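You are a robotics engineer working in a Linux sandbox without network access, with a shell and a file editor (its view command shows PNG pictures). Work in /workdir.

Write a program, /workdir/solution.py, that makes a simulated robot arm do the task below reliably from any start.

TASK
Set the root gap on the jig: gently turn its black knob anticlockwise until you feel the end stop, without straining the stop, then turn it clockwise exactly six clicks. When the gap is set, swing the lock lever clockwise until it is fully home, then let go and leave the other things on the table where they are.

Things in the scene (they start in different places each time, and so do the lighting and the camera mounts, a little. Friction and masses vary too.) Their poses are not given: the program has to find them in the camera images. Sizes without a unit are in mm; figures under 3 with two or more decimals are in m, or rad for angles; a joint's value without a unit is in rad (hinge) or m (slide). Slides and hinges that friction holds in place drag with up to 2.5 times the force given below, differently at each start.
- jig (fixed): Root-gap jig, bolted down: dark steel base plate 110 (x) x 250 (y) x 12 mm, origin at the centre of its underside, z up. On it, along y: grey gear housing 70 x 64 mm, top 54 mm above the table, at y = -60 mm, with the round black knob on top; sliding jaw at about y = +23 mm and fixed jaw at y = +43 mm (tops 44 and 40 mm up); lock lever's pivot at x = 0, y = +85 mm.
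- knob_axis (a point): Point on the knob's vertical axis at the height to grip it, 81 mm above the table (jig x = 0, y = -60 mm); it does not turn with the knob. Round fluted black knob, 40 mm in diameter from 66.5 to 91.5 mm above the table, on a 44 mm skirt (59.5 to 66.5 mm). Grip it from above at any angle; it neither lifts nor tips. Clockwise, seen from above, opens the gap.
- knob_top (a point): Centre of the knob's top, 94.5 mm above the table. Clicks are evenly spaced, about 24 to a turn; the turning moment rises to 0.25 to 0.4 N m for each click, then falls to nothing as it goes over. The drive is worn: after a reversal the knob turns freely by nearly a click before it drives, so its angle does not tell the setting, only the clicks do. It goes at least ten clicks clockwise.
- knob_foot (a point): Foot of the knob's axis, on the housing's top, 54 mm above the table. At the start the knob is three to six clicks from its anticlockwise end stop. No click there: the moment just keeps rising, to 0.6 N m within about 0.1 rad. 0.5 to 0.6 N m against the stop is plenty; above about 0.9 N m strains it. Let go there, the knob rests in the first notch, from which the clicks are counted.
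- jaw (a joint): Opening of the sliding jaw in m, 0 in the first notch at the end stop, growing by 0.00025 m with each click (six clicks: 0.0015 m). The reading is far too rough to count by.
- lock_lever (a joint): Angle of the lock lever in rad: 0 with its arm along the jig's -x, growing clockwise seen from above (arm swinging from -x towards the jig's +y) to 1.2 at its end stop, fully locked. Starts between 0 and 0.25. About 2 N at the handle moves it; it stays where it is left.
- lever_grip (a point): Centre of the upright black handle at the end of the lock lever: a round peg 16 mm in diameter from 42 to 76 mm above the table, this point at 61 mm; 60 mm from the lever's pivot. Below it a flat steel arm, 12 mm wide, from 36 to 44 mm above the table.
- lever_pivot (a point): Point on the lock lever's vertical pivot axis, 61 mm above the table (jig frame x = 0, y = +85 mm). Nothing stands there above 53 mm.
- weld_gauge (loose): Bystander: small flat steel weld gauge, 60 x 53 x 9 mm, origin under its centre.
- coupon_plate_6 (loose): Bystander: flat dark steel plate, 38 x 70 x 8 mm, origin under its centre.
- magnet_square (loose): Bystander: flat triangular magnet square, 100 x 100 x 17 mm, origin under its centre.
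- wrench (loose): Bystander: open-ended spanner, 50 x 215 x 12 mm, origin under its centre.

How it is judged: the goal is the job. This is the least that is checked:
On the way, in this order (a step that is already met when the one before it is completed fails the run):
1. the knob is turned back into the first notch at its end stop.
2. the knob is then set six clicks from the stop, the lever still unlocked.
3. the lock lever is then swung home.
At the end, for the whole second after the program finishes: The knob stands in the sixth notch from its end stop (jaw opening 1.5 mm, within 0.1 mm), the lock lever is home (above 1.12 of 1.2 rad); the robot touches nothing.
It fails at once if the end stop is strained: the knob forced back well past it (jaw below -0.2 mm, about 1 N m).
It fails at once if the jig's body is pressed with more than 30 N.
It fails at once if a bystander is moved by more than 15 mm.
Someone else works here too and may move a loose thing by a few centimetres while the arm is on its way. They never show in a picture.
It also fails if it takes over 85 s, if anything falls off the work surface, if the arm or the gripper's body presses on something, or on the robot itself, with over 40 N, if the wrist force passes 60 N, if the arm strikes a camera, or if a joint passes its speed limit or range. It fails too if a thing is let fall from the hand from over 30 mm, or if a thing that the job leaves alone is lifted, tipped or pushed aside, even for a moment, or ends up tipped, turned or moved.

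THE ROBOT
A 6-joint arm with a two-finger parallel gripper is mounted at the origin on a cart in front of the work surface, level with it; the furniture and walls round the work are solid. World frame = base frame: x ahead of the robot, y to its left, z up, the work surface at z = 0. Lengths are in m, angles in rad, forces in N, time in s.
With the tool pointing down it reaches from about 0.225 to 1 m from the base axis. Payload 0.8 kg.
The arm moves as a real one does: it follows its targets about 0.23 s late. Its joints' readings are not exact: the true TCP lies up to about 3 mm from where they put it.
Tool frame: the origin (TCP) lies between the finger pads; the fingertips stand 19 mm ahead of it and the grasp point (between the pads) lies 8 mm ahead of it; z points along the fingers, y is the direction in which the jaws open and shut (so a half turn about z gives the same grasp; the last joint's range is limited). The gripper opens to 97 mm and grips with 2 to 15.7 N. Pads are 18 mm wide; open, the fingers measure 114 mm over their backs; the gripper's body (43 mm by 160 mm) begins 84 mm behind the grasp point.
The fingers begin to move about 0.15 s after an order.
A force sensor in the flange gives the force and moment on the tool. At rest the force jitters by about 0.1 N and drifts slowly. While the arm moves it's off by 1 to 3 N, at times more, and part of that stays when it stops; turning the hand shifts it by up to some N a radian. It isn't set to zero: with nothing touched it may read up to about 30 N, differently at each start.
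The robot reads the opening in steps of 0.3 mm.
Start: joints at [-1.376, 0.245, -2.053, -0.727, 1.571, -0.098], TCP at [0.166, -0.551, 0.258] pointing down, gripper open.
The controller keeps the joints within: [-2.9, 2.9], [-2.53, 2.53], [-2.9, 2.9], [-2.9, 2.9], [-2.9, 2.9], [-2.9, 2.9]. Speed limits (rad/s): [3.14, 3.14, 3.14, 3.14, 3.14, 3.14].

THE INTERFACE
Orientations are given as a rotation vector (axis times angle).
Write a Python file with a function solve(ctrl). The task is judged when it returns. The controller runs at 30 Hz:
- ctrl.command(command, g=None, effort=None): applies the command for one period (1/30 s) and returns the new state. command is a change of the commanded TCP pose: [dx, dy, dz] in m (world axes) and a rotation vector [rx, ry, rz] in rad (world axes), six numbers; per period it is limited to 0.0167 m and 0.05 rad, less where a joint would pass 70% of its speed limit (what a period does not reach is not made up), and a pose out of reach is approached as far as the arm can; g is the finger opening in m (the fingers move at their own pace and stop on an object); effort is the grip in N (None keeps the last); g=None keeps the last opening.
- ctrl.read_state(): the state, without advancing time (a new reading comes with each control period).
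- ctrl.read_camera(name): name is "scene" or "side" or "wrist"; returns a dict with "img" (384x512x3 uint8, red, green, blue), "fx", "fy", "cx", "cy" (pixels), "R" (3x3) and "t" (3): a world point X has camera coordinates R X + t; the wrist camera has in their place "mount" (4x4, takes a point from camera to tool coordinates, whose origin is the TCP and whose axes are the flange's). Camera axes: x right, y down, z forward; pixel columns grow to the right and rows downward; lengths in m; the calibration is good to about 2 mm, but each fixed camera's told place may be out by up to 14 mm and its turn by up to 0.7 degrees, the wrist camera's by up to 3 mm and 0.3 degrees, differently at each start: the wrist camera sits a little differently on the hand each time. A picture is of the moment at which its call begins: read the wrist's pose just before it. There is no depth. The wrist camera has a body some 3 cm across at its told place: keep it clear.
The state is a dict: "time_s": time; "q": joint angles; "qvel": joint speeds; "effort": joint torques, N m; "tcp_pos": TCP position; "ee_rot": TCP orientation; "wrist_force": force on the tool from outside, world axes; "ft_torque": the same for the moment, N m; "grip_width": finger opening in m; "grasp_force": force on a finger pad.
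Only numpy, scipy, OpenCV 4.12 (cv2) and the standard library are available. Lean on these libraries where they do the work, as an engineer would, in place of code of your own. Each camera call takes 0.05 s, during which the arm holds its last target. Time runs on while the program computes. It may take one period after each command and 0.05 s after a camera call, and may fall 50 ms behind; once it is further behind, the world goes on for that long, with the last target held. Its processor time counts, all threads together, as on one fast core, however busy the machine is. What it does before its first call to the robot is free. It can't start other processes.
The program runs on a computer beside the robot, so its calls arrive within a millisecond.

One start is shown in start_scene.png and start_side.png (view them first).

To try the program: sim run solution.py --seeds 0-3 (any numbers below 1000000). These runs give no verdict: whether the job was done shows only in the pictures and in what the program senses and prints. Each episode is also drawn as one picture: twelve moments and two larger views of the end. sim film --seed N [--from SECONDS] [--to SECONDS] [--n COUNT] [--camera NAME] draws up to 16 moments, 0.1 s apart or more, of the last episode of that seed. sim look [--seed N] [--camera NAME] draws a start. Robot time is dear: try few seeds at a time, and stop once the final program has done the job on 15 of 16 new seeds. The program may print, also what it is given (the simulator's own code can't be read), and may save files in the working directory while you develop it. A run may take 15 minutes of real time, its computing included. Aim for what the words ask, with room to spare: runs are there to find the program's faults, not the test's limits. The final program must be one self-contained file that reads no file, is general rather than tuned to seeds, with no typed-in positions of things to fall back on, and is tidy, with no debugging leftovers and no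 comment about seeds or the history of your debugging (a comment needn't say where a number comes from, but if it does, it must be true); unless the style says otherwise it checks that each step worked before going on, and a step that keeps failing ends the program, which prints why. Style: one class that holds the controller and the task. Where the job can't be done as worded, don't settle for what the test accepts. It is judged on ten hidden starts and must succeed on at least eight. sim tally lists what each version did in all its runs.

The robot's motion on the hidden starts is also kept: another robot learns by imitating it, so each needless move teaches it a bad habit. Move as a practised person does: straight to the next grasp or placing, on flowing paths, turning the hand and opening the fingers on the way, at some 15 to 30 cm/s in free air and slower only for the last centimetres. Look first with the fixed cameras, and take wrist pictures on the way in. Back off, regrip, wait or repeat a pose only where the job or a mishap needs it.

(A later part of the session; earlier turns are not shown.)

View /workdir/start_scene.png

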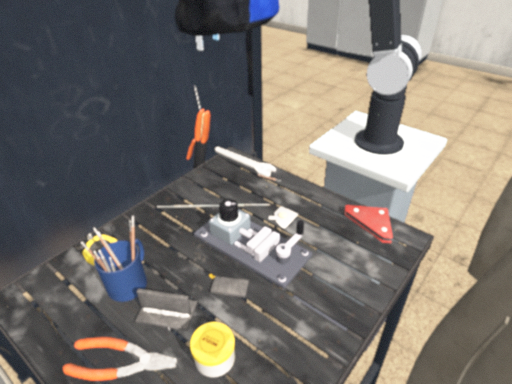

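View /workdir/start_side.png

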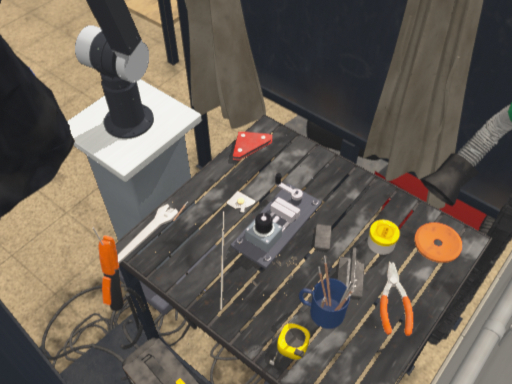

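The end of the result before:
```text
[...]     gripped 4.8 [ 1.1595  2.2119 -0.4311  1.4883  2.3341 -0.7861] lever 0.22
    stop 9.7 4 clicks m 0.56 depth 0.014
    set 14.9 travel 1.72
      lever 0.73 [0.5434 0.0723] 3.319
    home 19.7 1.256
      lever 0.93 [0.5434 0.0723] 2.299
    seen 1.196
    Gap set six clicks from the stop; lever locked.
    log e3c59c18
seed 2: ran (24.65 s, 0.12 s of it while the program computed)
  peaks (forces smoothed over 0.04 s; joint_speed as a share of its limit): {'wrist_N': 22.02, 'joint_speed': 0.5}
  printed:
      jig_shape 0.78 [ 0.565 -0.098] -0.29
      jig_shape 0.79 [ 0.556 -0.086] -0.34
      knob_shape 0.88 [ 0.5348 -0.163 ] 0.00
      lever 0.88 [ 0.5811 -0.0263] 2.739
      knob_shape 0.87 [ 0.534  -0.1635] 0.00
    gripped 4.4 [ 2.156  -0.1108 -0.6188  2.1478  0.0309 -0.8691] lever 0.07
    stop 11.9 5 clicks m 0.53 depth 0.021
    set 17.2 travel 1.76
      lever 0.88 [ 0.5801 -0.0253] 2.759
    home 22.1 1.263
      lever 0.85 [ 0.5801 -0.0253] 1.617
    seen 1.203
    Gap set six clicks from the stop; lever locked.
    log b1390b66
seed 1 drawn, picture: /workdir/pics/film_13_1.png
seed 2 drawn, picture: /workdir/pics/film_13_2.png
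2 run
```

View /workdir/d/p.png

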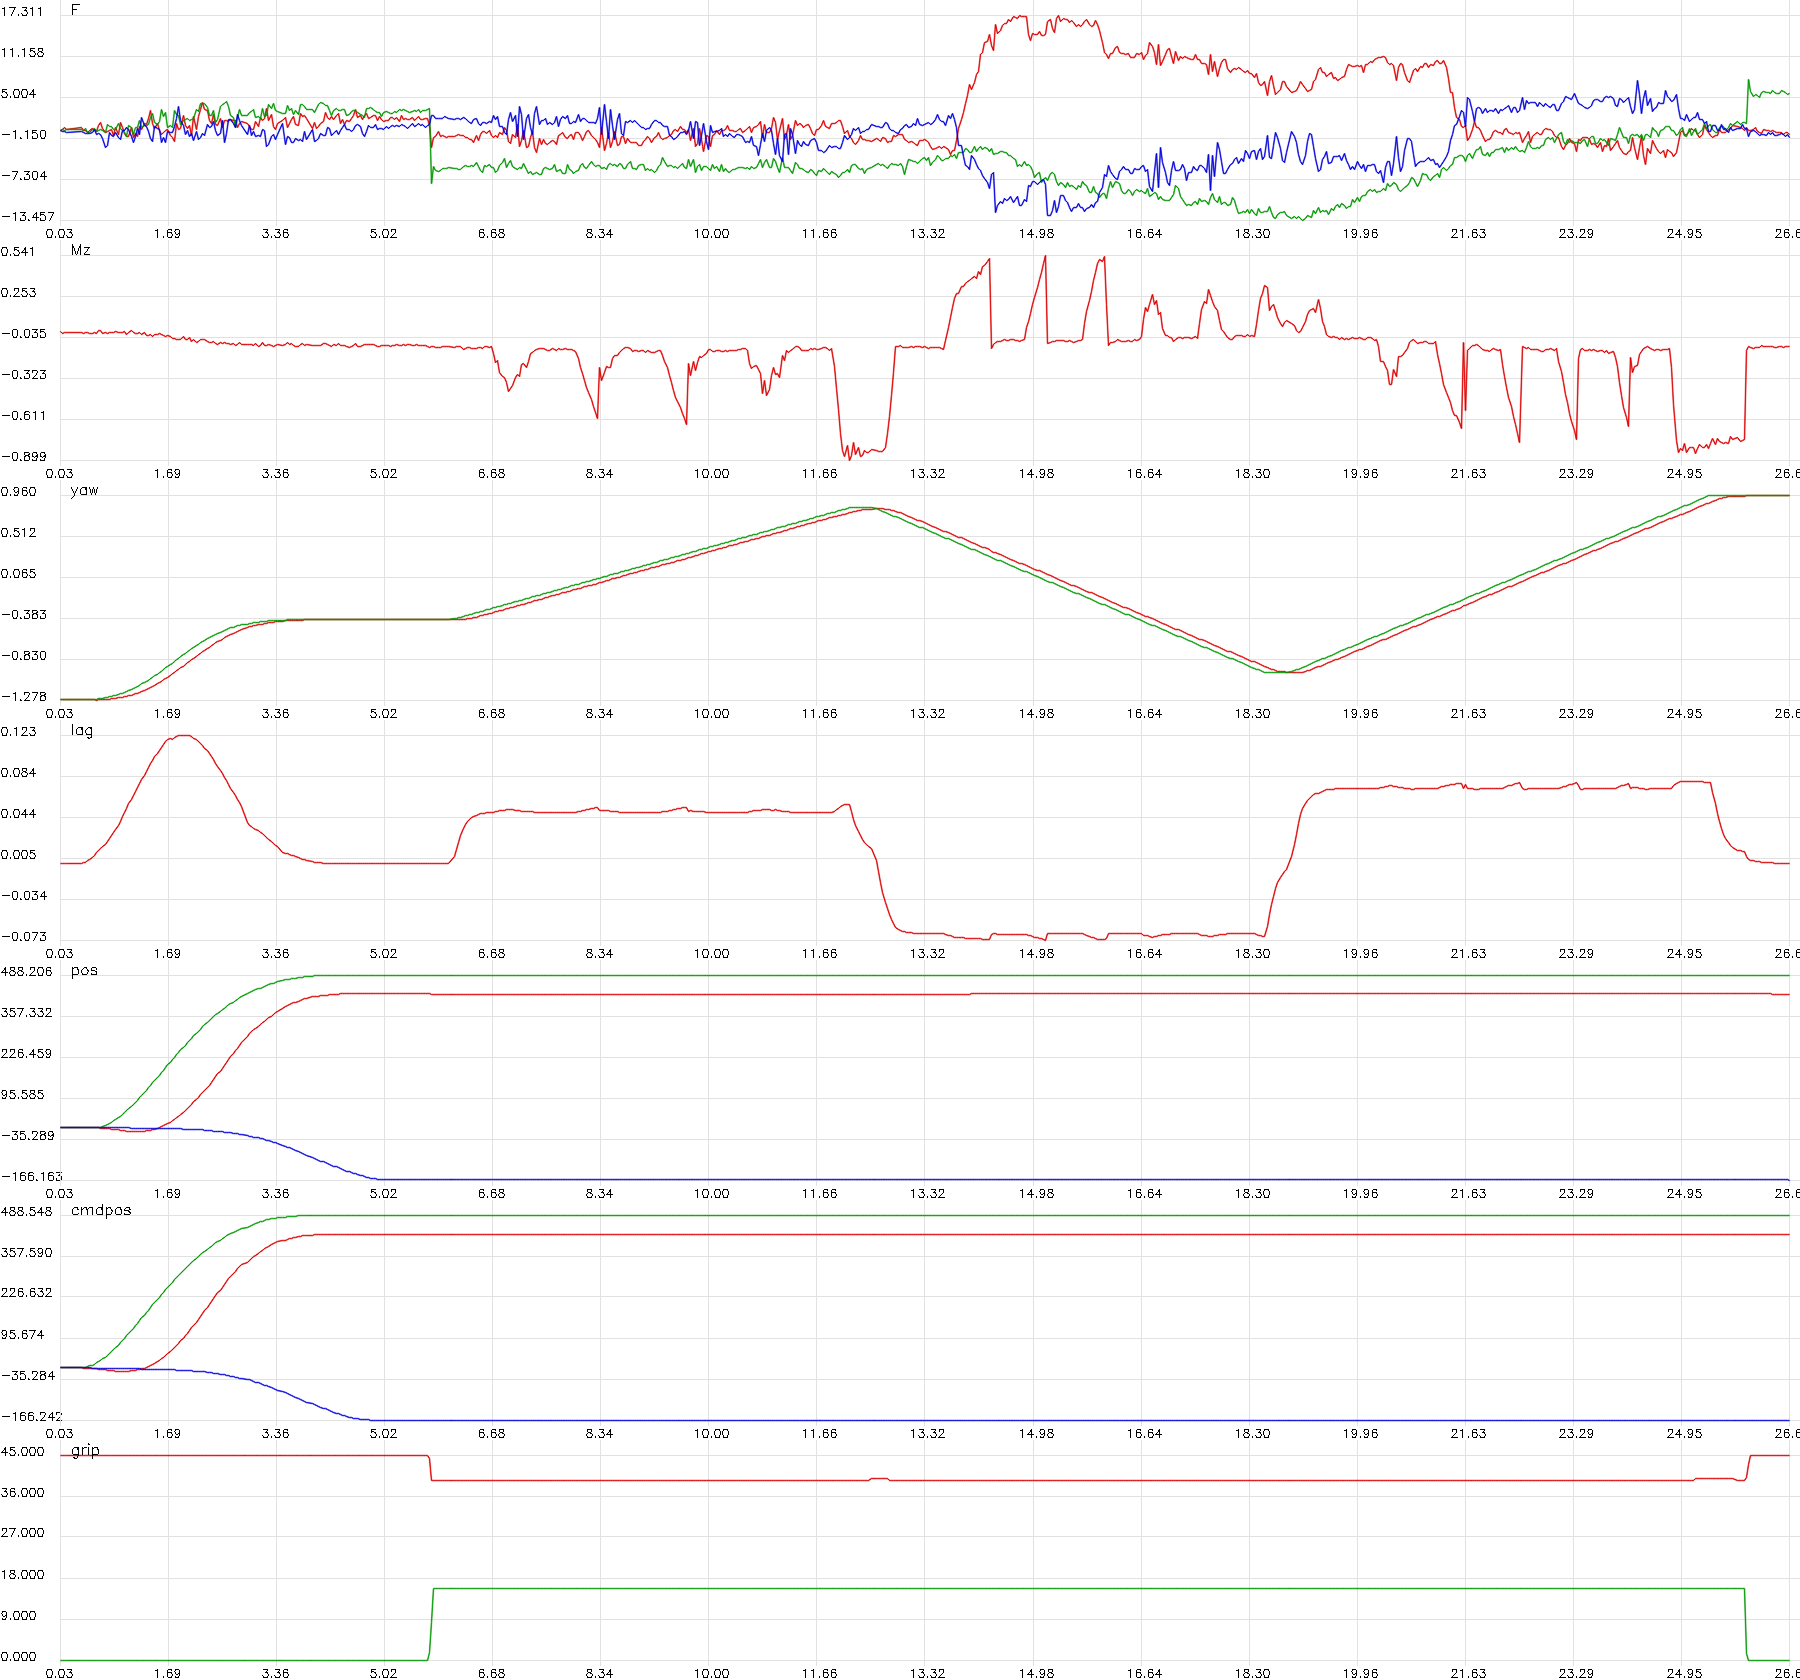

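```bash
cd /workdir; cat > pl2.py <<'E'
from u import *
import sys
S=[]
for n in sys.argv[1:]:
    log,pics=pickle.load(open(f'd/{n}.pkl','rb'))
    g=lambda k:np.array([l[k] for l in log]);t=g('time_s');i=np.argmax(g('grasp_force')>1)-3;m=t>t[i]-.5
    S+=[(n+' F',t[m],(g('wrist_force')-g('wrist_force')[i])[m]),('Mz',t[m],(g('ft_torque')[:,2]-g('ft_torque')[i,2])[m])]
    if len(sys.argv)<4: S+=[('pos',t[m],np.clip(g('tcp_pos')-g('tcp_pos')[i],-.003,.003)[m]*1e3),('speed',t[1:],np.linalg.norm(np.diff(g('tcp_pos'),axis=0),axis=1)/np.diff(t))]
cv2.imwrite('d/p.png',plot(S,1800,210))
E
python3 pl2.py e3c59c18 b1390b66
```

View /workdir/d/p.png

View /workdir/pics/film_13_2.png

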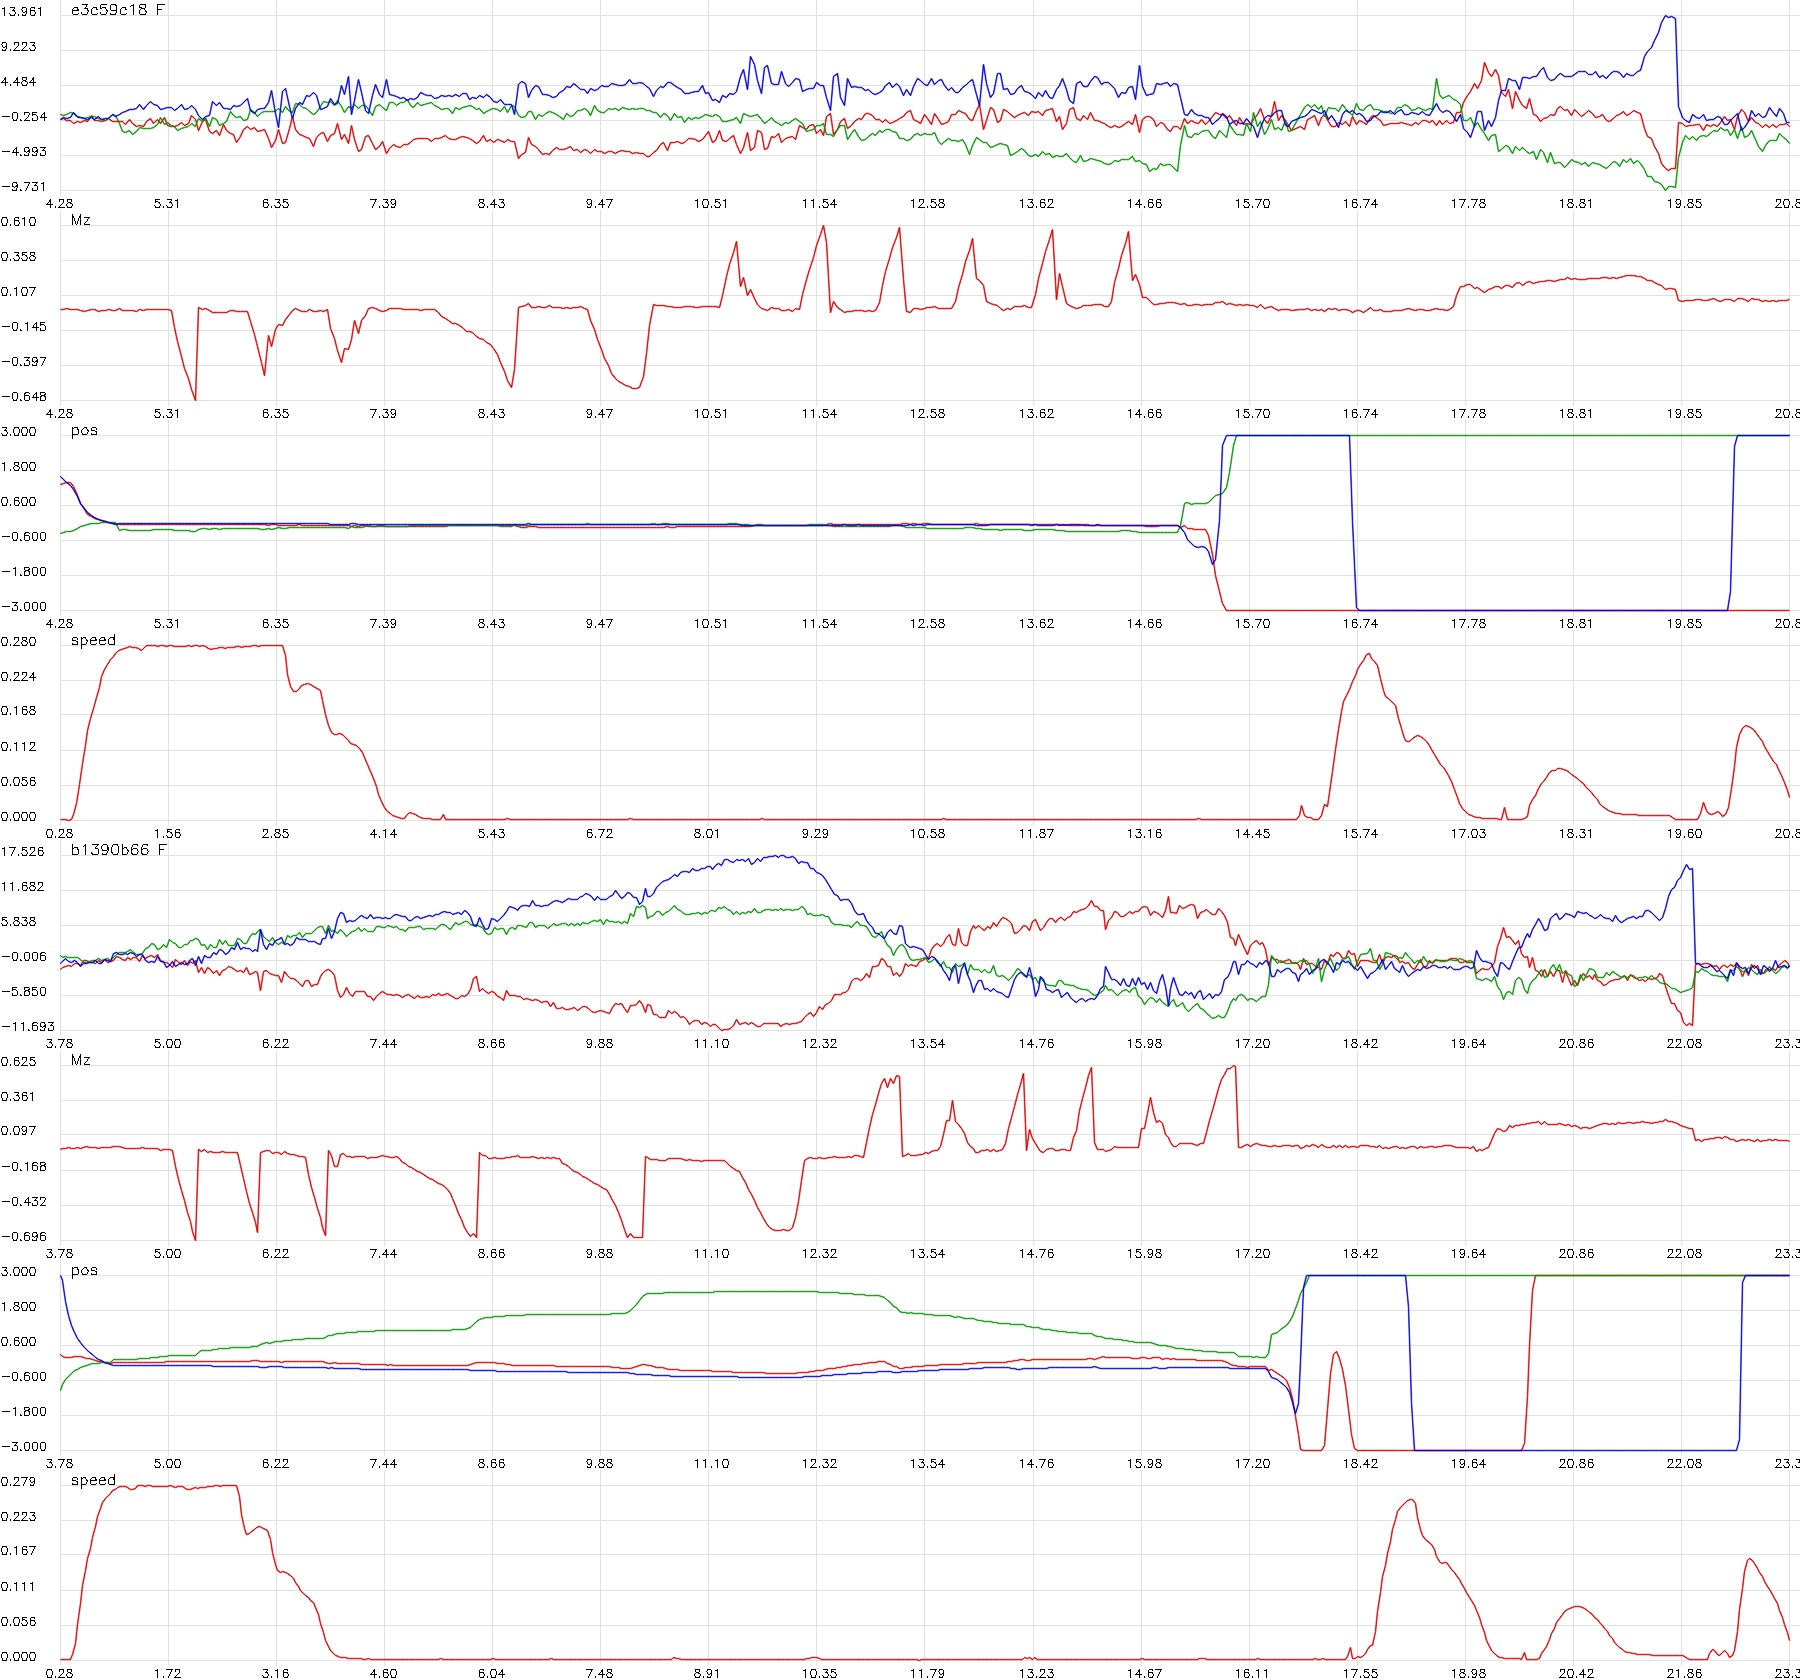

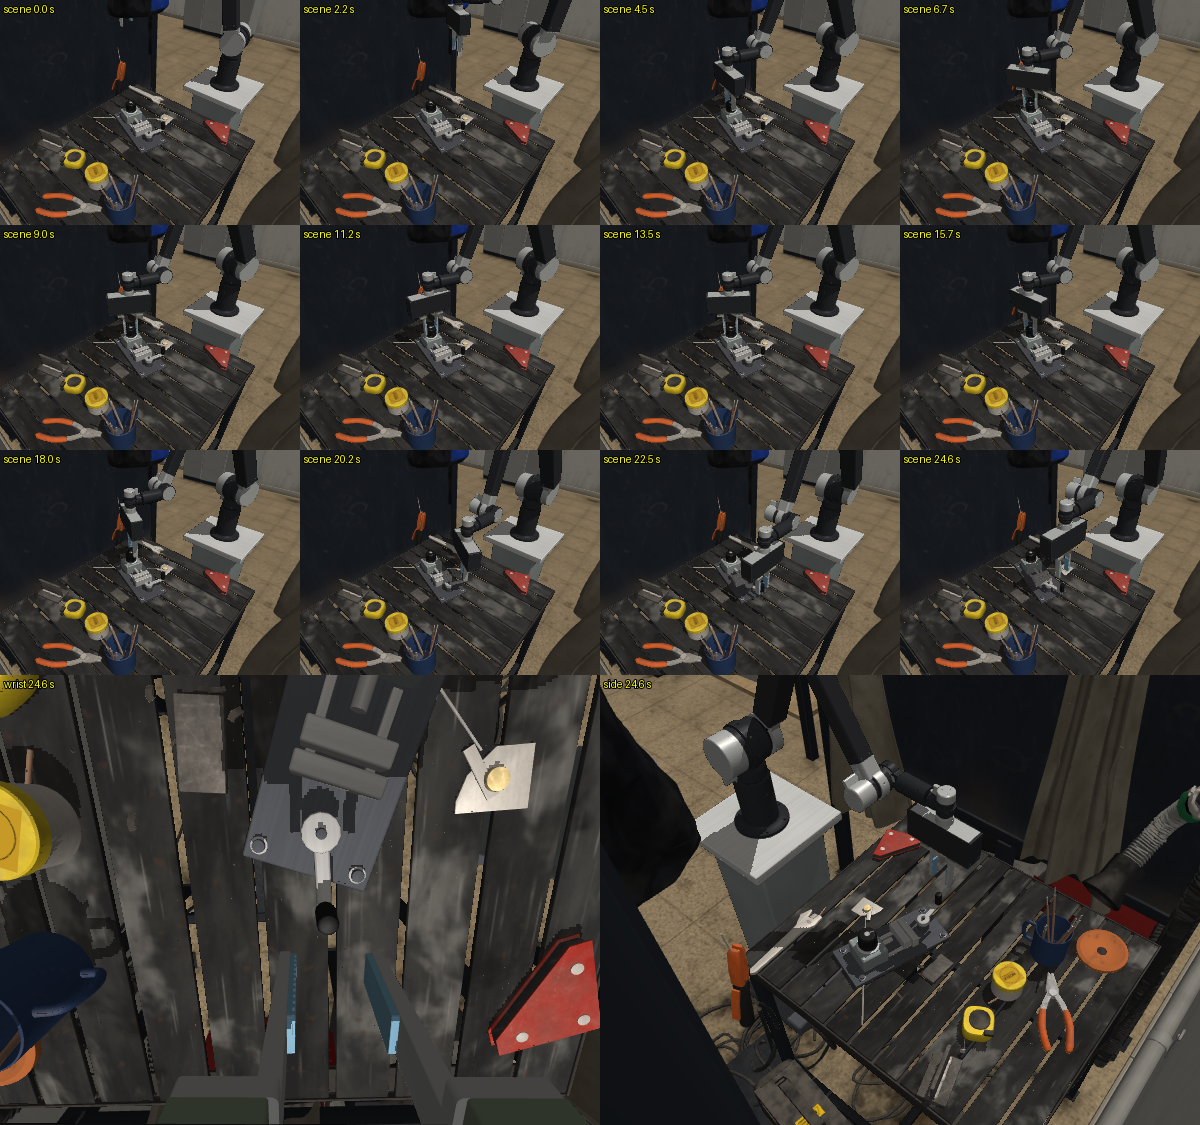

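```bash
cd /workdir; cat > c.py <<'E'


def solve(ctrl):
    t=RootGapTask(ctrl); t.find_jig(); t.close_on=lambda *a:None
    g=t.glide
    t.glide=lambda p,o,goal,looks: g(p,o,goal,[(.21,t.wrist_view),looks[0],(.1,t.wrist_view),looks[1],(.025,t.wrist_view)])
    t.grip_knob(); t.hold(.3); t.wrist_view()
    for k in range(2):
        for i in range(24): t.step(t.target+[0,0,0,.045])
        t.hold(.4); t.wrist_view()
E
cat solution.py c.py wrap.py > dev.py; sim run dev.py --seeds 2,4,5,6,7 | tee out.txt | grep -v drawn; cat > c2.py <<'E'
from u import *
from solution import *
import sys
for n in sys.argv[1:]:
    log,pics=pickle.load(open(f'd/{n}.pkl','rb'));pics=pics[2:]
    E=[mount_error(c,s['grip_width']) for _,s,c in pics];print(n,[None if e is None else np.round(e*1e3,1) for e in E])
    e=np.median([x for x in E[1:5] if x is not None],0);K0=pics[5][1]['tcp_pos'][:2];P=[];V=[]
    for _,s,c in pics:
        H=Rotation.from_rotvec(s['ee_rot']).as_matrix();v=View(c,(H@c['mount'][:3,:3]).T,s['tcp_pos']+H@(c['mount'][:3,3]+e))
        a=v.find(knob_shape,[0],K0,.006,KNOB_TOP,.015,.0002);P.append((a[0],a[1],bearing(H[:,0]),s['tcp_pos'],v.eye))
    A=np.vstack([np.c_[np.eye(2),turn(p[2])] for p in P[5:]]);b=np.concatenate([p[1] for p in P[5:]]);x=np.linalg.lstsq(A,b,rcond=None)[0];K=x[:2]
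    print(' res',np.abs(A@x-b).max()*1e3,'final hand err',turn(-P[5][2])@(K0-K)*1e3)
    for p in P[:6]: print('  %.2f'%p[0],np.round(turn(-p[2])@(p[1]-K)*1e3,1),'tan %.2f'%((turn(-p[2])@(p[4][:2]-K))[0]/(p[4][2]-KNOB_TOP)),'z %.3f'%p[3][2])
E
python3 c2.py $(grep ' log ' out.txt | awk '{print $2}')
```

```text
seed 2: ran (8.25 s, 0.12 s of it while the program computed)
  peaks (forces smoothed over 0.04 s; joint_speed as a share of its limit): {'wrist_N': 0.62, 'joint_speed': 0.43}
  printed:
    log b1390b66
seed 4: ran (8.33 s, 0.07 s of it while the program computed)
  peaks (forces smoothed over 0.04 s; joint_speed as a share of its limit): {'wrist_N': 0.61, 'joint_speed': 0.43}
  printed:
    log 1934186d
seed 5: ran (8.75 s, 0.08 s of it while the program computed)
  peaks (forces smoothed over 0.04 s; joint_speed as a share of its limit): {'wrist_N': 0.61, 'joint_speed': 0.43}
  printed:
    log 838fda87
seed 6: ran (8.83 s, 0.17 s of it while the program computed)
  peaks (forces smoothed over 0.04 s; joint_speed as a share of its limit): {'wrist_N': 0.62, 'joint_speed': 0.43}
  printed:
    log f335c200
seed 7: ran (8.65 s, 0.05 s of it while the program computed)
  peaks (forces smoothed over 0.04 s; joint_speed as a share of its limit): {'wrist_N': 0.61, 'joint_speed': 0.43}
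  printed:
    log a0819b3c
5 run
b1390b66 [array([ 2.2, -0.2, -0.9]), array([ 2.1, -0.1, -0.6]), array([ 2.2, -0. , -0.7]), array([ 2.2,  0. , -0.9]), array([ 2.1,  0. , -1.1]), array([ 2.5,  0.1, -1. ]), array([ 2.7, -0. , -1.2]), array([ 2.8, -0.1, -1.2])]
 res 0.13118617741902927 final hand err [ 0.9488 -0.1248]
  0.88 [1.5 1.7] tan -0.19 z 0.244
  0.88 [1.2 0.9] tan -0.04 z 0.232
  0.87 [1.  0.6] tan 0.13 z 0.213
  0.86 [0.6 0.4] tan 0.28 z 0.186
  0.85 [0.3 0.5] tan 0.42 z 0.147
  0.88 [-0.4  0.1] tan 0.66 z 0.090
1934186d [array([-0.7,  0.2, -2.6]), array([-0.6,  0.3, -2.5]), array([-0.6,  0.3, -2.8]), array([-0.3,  0.3, -3.1]), array([-0.2,  0.3, -3. ]), array([-0.4,  0.3, -3. ]), array([-0.2,  0.2, -3.2]), array([-0.3,  0.4, -2.9])]
 res 0.10857281477527625 final hand err [0.5958 0.2096]
  0.90 [0.4 2. ] tan -0.26 z 0.242
  0.89 [0.2 1.4] tan -0.12 z 0.230
  0.89 [-0.   0.9] tan 0.05 z 0.213
  0.90 [-0.1  0.7] tan 0.24 z 0.185
  0.87 [-0.1  0.5] tan 0.40 z 0.145
  0.86 [-0.   0.3] tan 0.63 z 0.090
838fda87 [array([-2. , -0.5, -1.7]), array([-1.9, -0.5, -1.7]), array([-2. , -0.5, -2. ]), array([-1.8, -0.3, -2. ]), array([-1.9, -0.3, -1.8]), array([-1.9, -0.4, -1.9]), array([-1.9, -0.4, -1.9]), array([-1.8, -0.3, -1.9])]
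 res 0.024758187802023657 final hand err [ 0.6683 -0.0443]
  0.89 [1.4 1. ] tan -0.24 z 0.241
  0.87 [0.9 0.7] tan -0.10 z 0.230
  0.83 [0.5 0.6] tan 0.07 z 0.213
  0.86 [0.2 0.3] tan 0.24 z 0.185
  0.87 [0.2 0.5] tan 0.40 z 0.145
  0.89 [-0.2  0. ] tan 0.63 z 0.090
f335c200 [array([-0.1, -0.7,  1.8]), array([-0.1, -0.6,  1.7]), array([ 0.1, -0.5,  1.3]), array([ 0.1, -0.4,  1.4]), array([-0.1, -0.5,  1.3]), array([ 0.1, -0.6,  1.3]), array([ 0.4, -0.6,  1.3]), array([ 0.2, -0.5,  1.4])]
 res 0.07278961006862428 final hand err [1.4812 0.088 ]
  0.89 [0.9 1.6] tan -0.25 z 0.240
  0.87 [0.5 1.2] tan -0.10 z 0.229
  0.87 [0.3 0.9] tan 0.08 z 0.213
  0.89 [0.1 0.6] tan 0.25 z 0.185
  0.90 [-0.2  0.1] tan 0.41 z 0.146
  0.89 [-0.5 -0.1] tan 0.66 z 0.091
a0819b3c [array([-0.1,  1. ,  0.1]), array([-0.2,  1.1, -0.1]), array([-0.1,  1.1, -0.4]), array([-0. ,  1.1, -0.6]), array([ 0.2,  1.1, -0.5]), array([ 0.2,  1.2, -0.6]), array([ 0.1,  1.2, -0.4]), array([ 0.3,  1.2, -0.4])]
 res 0.04839728385996889 final hand err [ 1.146  -0.1401]
  0.91 [0.3 1.9] tan -0.24 z 0.242
  0.88 [-0.   1.4] tan -0.12 z 0.232
  0.87 [-0.   0.9] tan 0.05 z 0.215
  0.82 [0.3 0.4] tan 0.24 z 0.186
  0.90 [-0.1  0.3] tan 0.41 z 0.146
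  0.88 [-0.5  0.1] tan 0.65 z 0.090
```

```bash
cd /workdir; cat > c3.py <<'E'
from u import *
import sys
S=[]
for n in sys.argv[1:]:
    log,pics=pickle.load(open(f'd/{n}.pkl','rb'))
    g=lambda k:np.array([l[k] for l in log]);t=g('time_s');c=g('cmd')[:,:3]+pics[0][1]['tcp_pos'];m=(t>pics[7][1]['time_s']-1.5)
    tilt=np.array([Ro.from_rotvec(r).as_matrix()[:2,2] for r in g('ee_rot')])
    S+=[(n+' pos-final cmd, cmd x',t[m],np.clip(np.c_[g('tcp_pos')-c[-1],(c-c[-1])[:,0]],-.004,.004)[m]*1e3),('tilt',t[m],tilt[m])]
    print(g('tcp_pos')[-1]-c[-1],pics[7][1]['time_s'])
cv2.imwrite('d/p.png',plot(S,1400,180))
E
python3 c3.py $(grep ' log ' out.txt | awk '{print $2}')
```

View /workdir/d/p.png

```text
[ 0.0001 -0.0004  0.0008] 4.4
[ 0.0006 -0.0006  0.0011] 4.4833
[ 0.0002 -0.0004  0.0008] 4.9
[ 0.0003 -0.0005  0.0009] 4.9833
[ 0.0001 -0.0004  0.0008] 4.8
```

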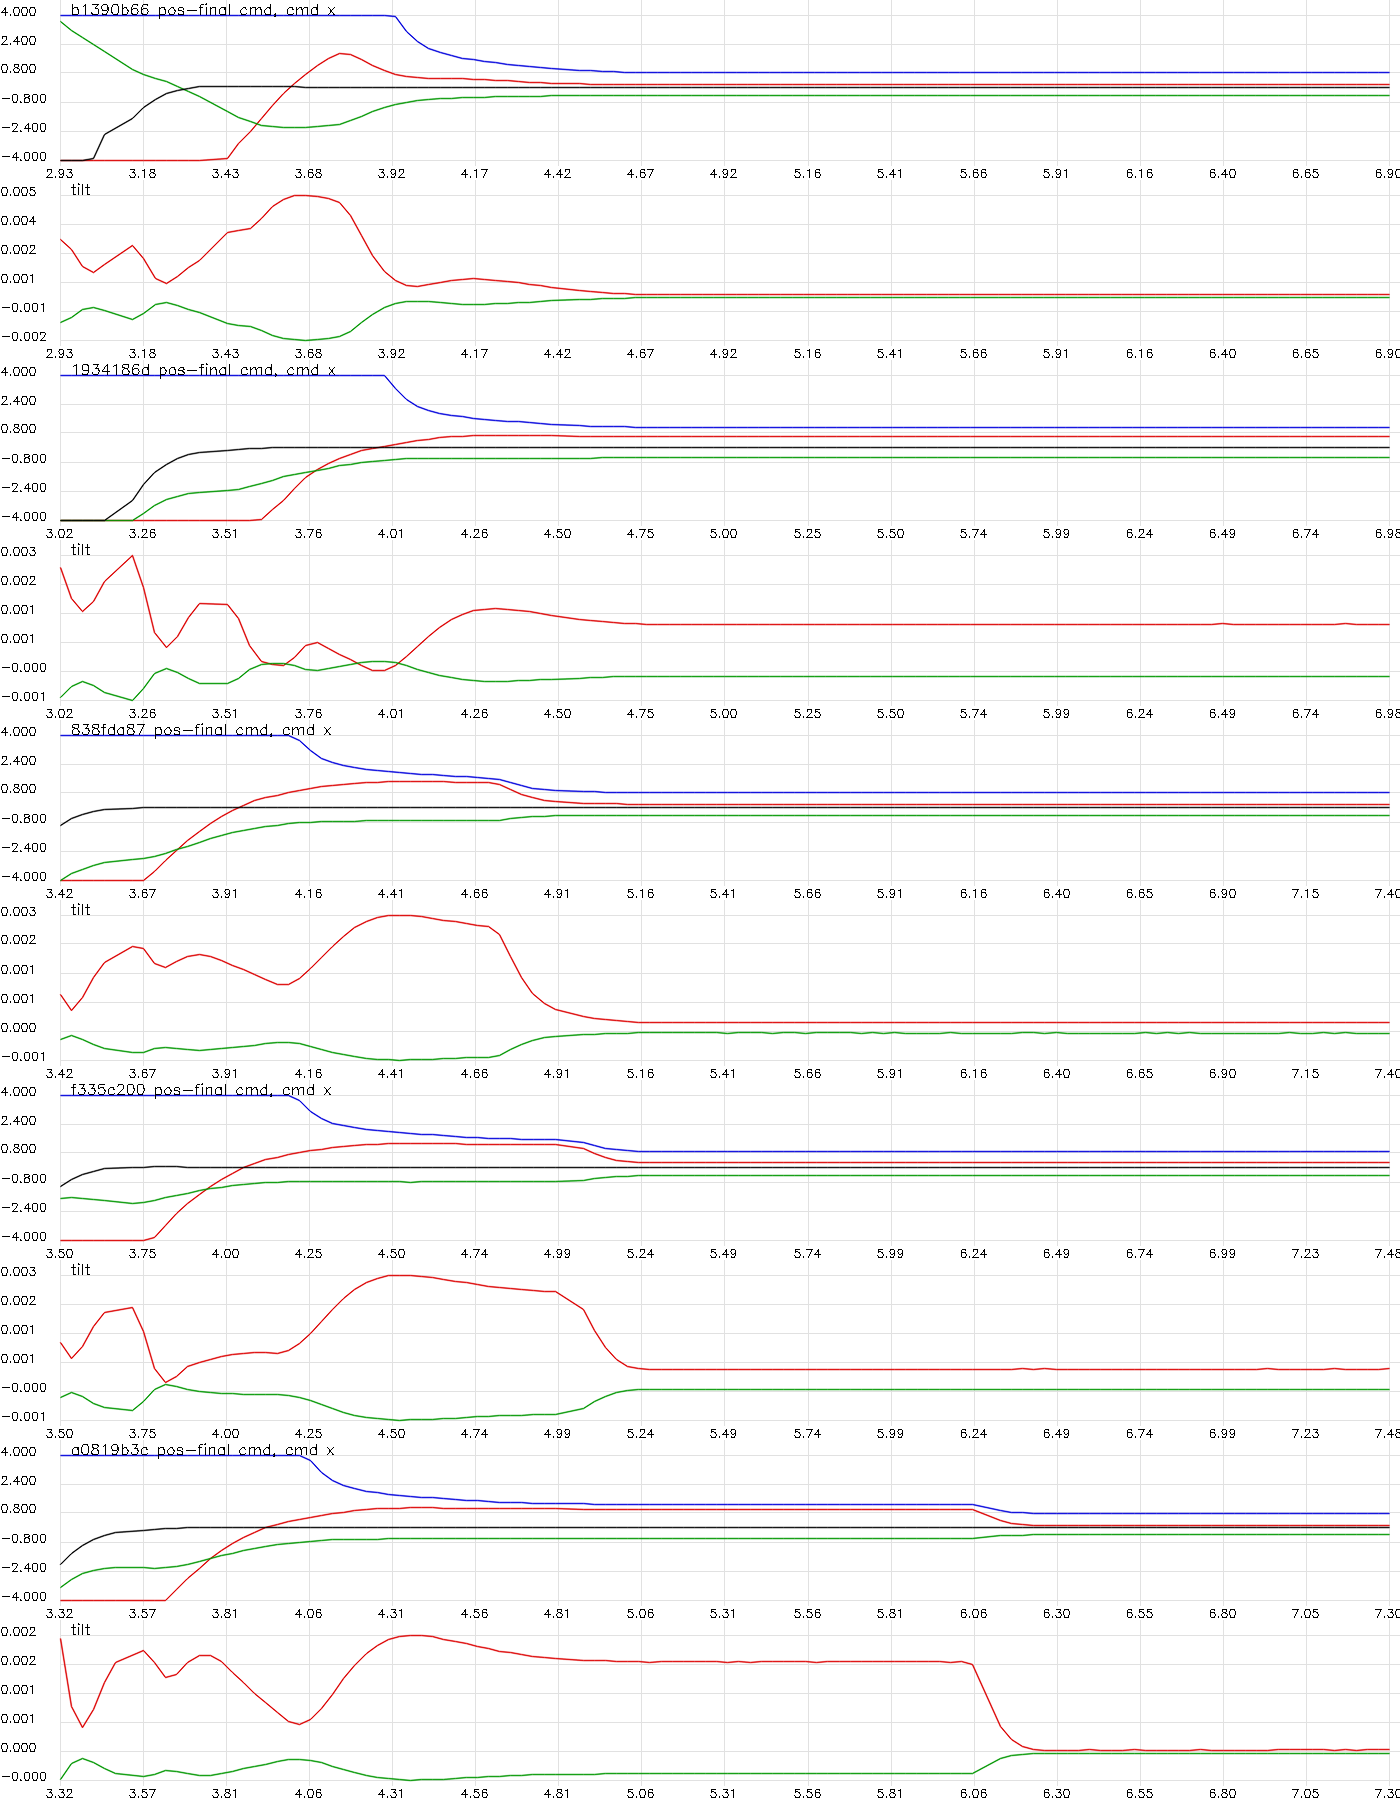

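```bash
cd /workdir; cat > c4.py <<'E'
from u import *
for n in ['f335c200','b1390b66']:
    log,pics=pickle.load(open(f'd/{n}.pkl','rb'))
    g=lambda k:np.array([l[k] for l in log]);t=g('time_s');m=(t>2.8)&(t<5.4);p=g('tcp_pos')
    print(np.c_[t,np.hypot(*p[:,:2].T),p[:,2],g('q')[:,:4]-g('q')[-1,:4]][m][::4])
    # local Jacobian
    r=np.hypot(*p[:,:2].T);k=(p[:,2]<.2)
    A=np.c_[r-r[-1],p[:,2]-p[-1,2]];A=np.c_[A,A[:,1]**2,np.ones(len(A))][k];print(np.linalg.lstsq(A,g('q')[k,1:4],rcond=None)[0][:2])
E
python3 c4.py
```

```text
[[ 2.8167  0.5002  0.2309 -0.1022 -0.4527 -0.2012  0.2513]
 [ 3.      0.5373  0.22   -0.0584 -0.369  -0.1275  0.2405]
 [ 3.1833  0.5694  0.2044 -0.0315 -0.2889 -0.0655  0.2211]
 [ 3.3167  0.5878  0.1891 -0.0193 -0.2333 -0.0317  0.2003]
 [ 3.5     0.6051  0.1634 -0.0092 -0.1611 -0.0052  0.1553]
 [ 3.6333  0.6112  0.1462 -0.0061 -0.1203  0.0005  0.1195]
 [ 3.8167  0.6154  0.1222 -0.0036 -0.0686  0.0015  0.0704]
 [ 3.95    0.6174  0.109  -0.0018 -0.04    0.0018  0.0415]
 [ 4.0833  0.6186  0.0984 -0.0007 -0.0172  0.0018  0.0187]
 [ 4.2167  0.6191  0.0927 -0.0002 -0.0051  0.0018  0.0063]
 [ 4.35    0.6194  0.0913 -0.     -0.0017  0.0019  0.0018]
 [ 4.4833  0.6196  0.091   0.     -0.0009  0.0019  0.0005]
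 [ 4.6167  0.6196  0.0908 -0.     -0.0005  0.0019  0.0001]
 [ 4.75    0.6196  0.0906 -0.     -0.0002  0.0019  0.    ]
 [ 4.8833  0.6195  0.0906  0.     -0.0001  0.0019  0.    ]
 [ 5.0667  0.6193  0.0904  0.      0.      0.0014  0.    ]
 [ 5.2     0.6186  0.0899  0.      0.      0.0001  0.    ]
 [ 5.3333  0.6185  0.0899  0.      0.     -0.      0.    ]]
[[ 1.5204  2.1461 -0.0232]
 [-2.0191  0.2177  2.2825]]
[[ 2.8167  0.5     0.2155 -0.0376 -0.3622 -0.0633  0.2974]
 [ 3.      0.5281  0.1944 -0.0173 -0.2731 -0.0181  0.2535]
 [ 3.1833  0.5451  0.1694 -0.0079 -0.1958  0.0028  0.1965]
 [ 3.3167  0.551   0.1517 -0.0051 -0.1496  0.0062  0.1542]
 [ 3.5     0.5565  0.1285 -0.0043 -0.0911  0.0062  0.0935]
 [ 3.6333  0.5591  0.1152 -0.0029 -0.0577  0.0062  0.0583]
 [ 3.7667  0.5606  0.103  -0.0015 -0.0279  0.0061  0.0287]
 [ 3.9     0.5595  0.0941 -0.0006 -0.0091  0.0028  0.0105]
 [ 4.0333  0.5589  0.0912 -0.0002 -0.0026  0.0011  0.0032]
 [ 4.1667  0.5589  0.0905 -0.     -0.0012  0.0006  0.0009]
 [ 4.3     0.5587  0.0902 -0.     -0.0006  0.0003  0.0002]
 [ 4.4833  0.5586  0.0899 -0.     -0.0002  0.0001  0.    ]
 [ 4.6167  0.5585  0.0899 -0.     -0.      0.      0.    ]
 [ 4.75    0.5585  0.0898 -0.      0.     -0.      0.    ]
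 [ 4.8833  0.5585  0.0898  0.      0.     -0.     -0.    ]
 [ 5.0167  0.5585  0.0898 -0.      0.     -0.      0.    ]
 [ 5.15    0.5585  0.0898 -0.      0.     -0.      0.    ]
 [ 5.2833  0.5585  0.0898 -0.      0.     -0.     -0.    ]]
[[ 1.5229  2.2386  0.4154]
 [-2.3381  0.1632  2.3913]]
```

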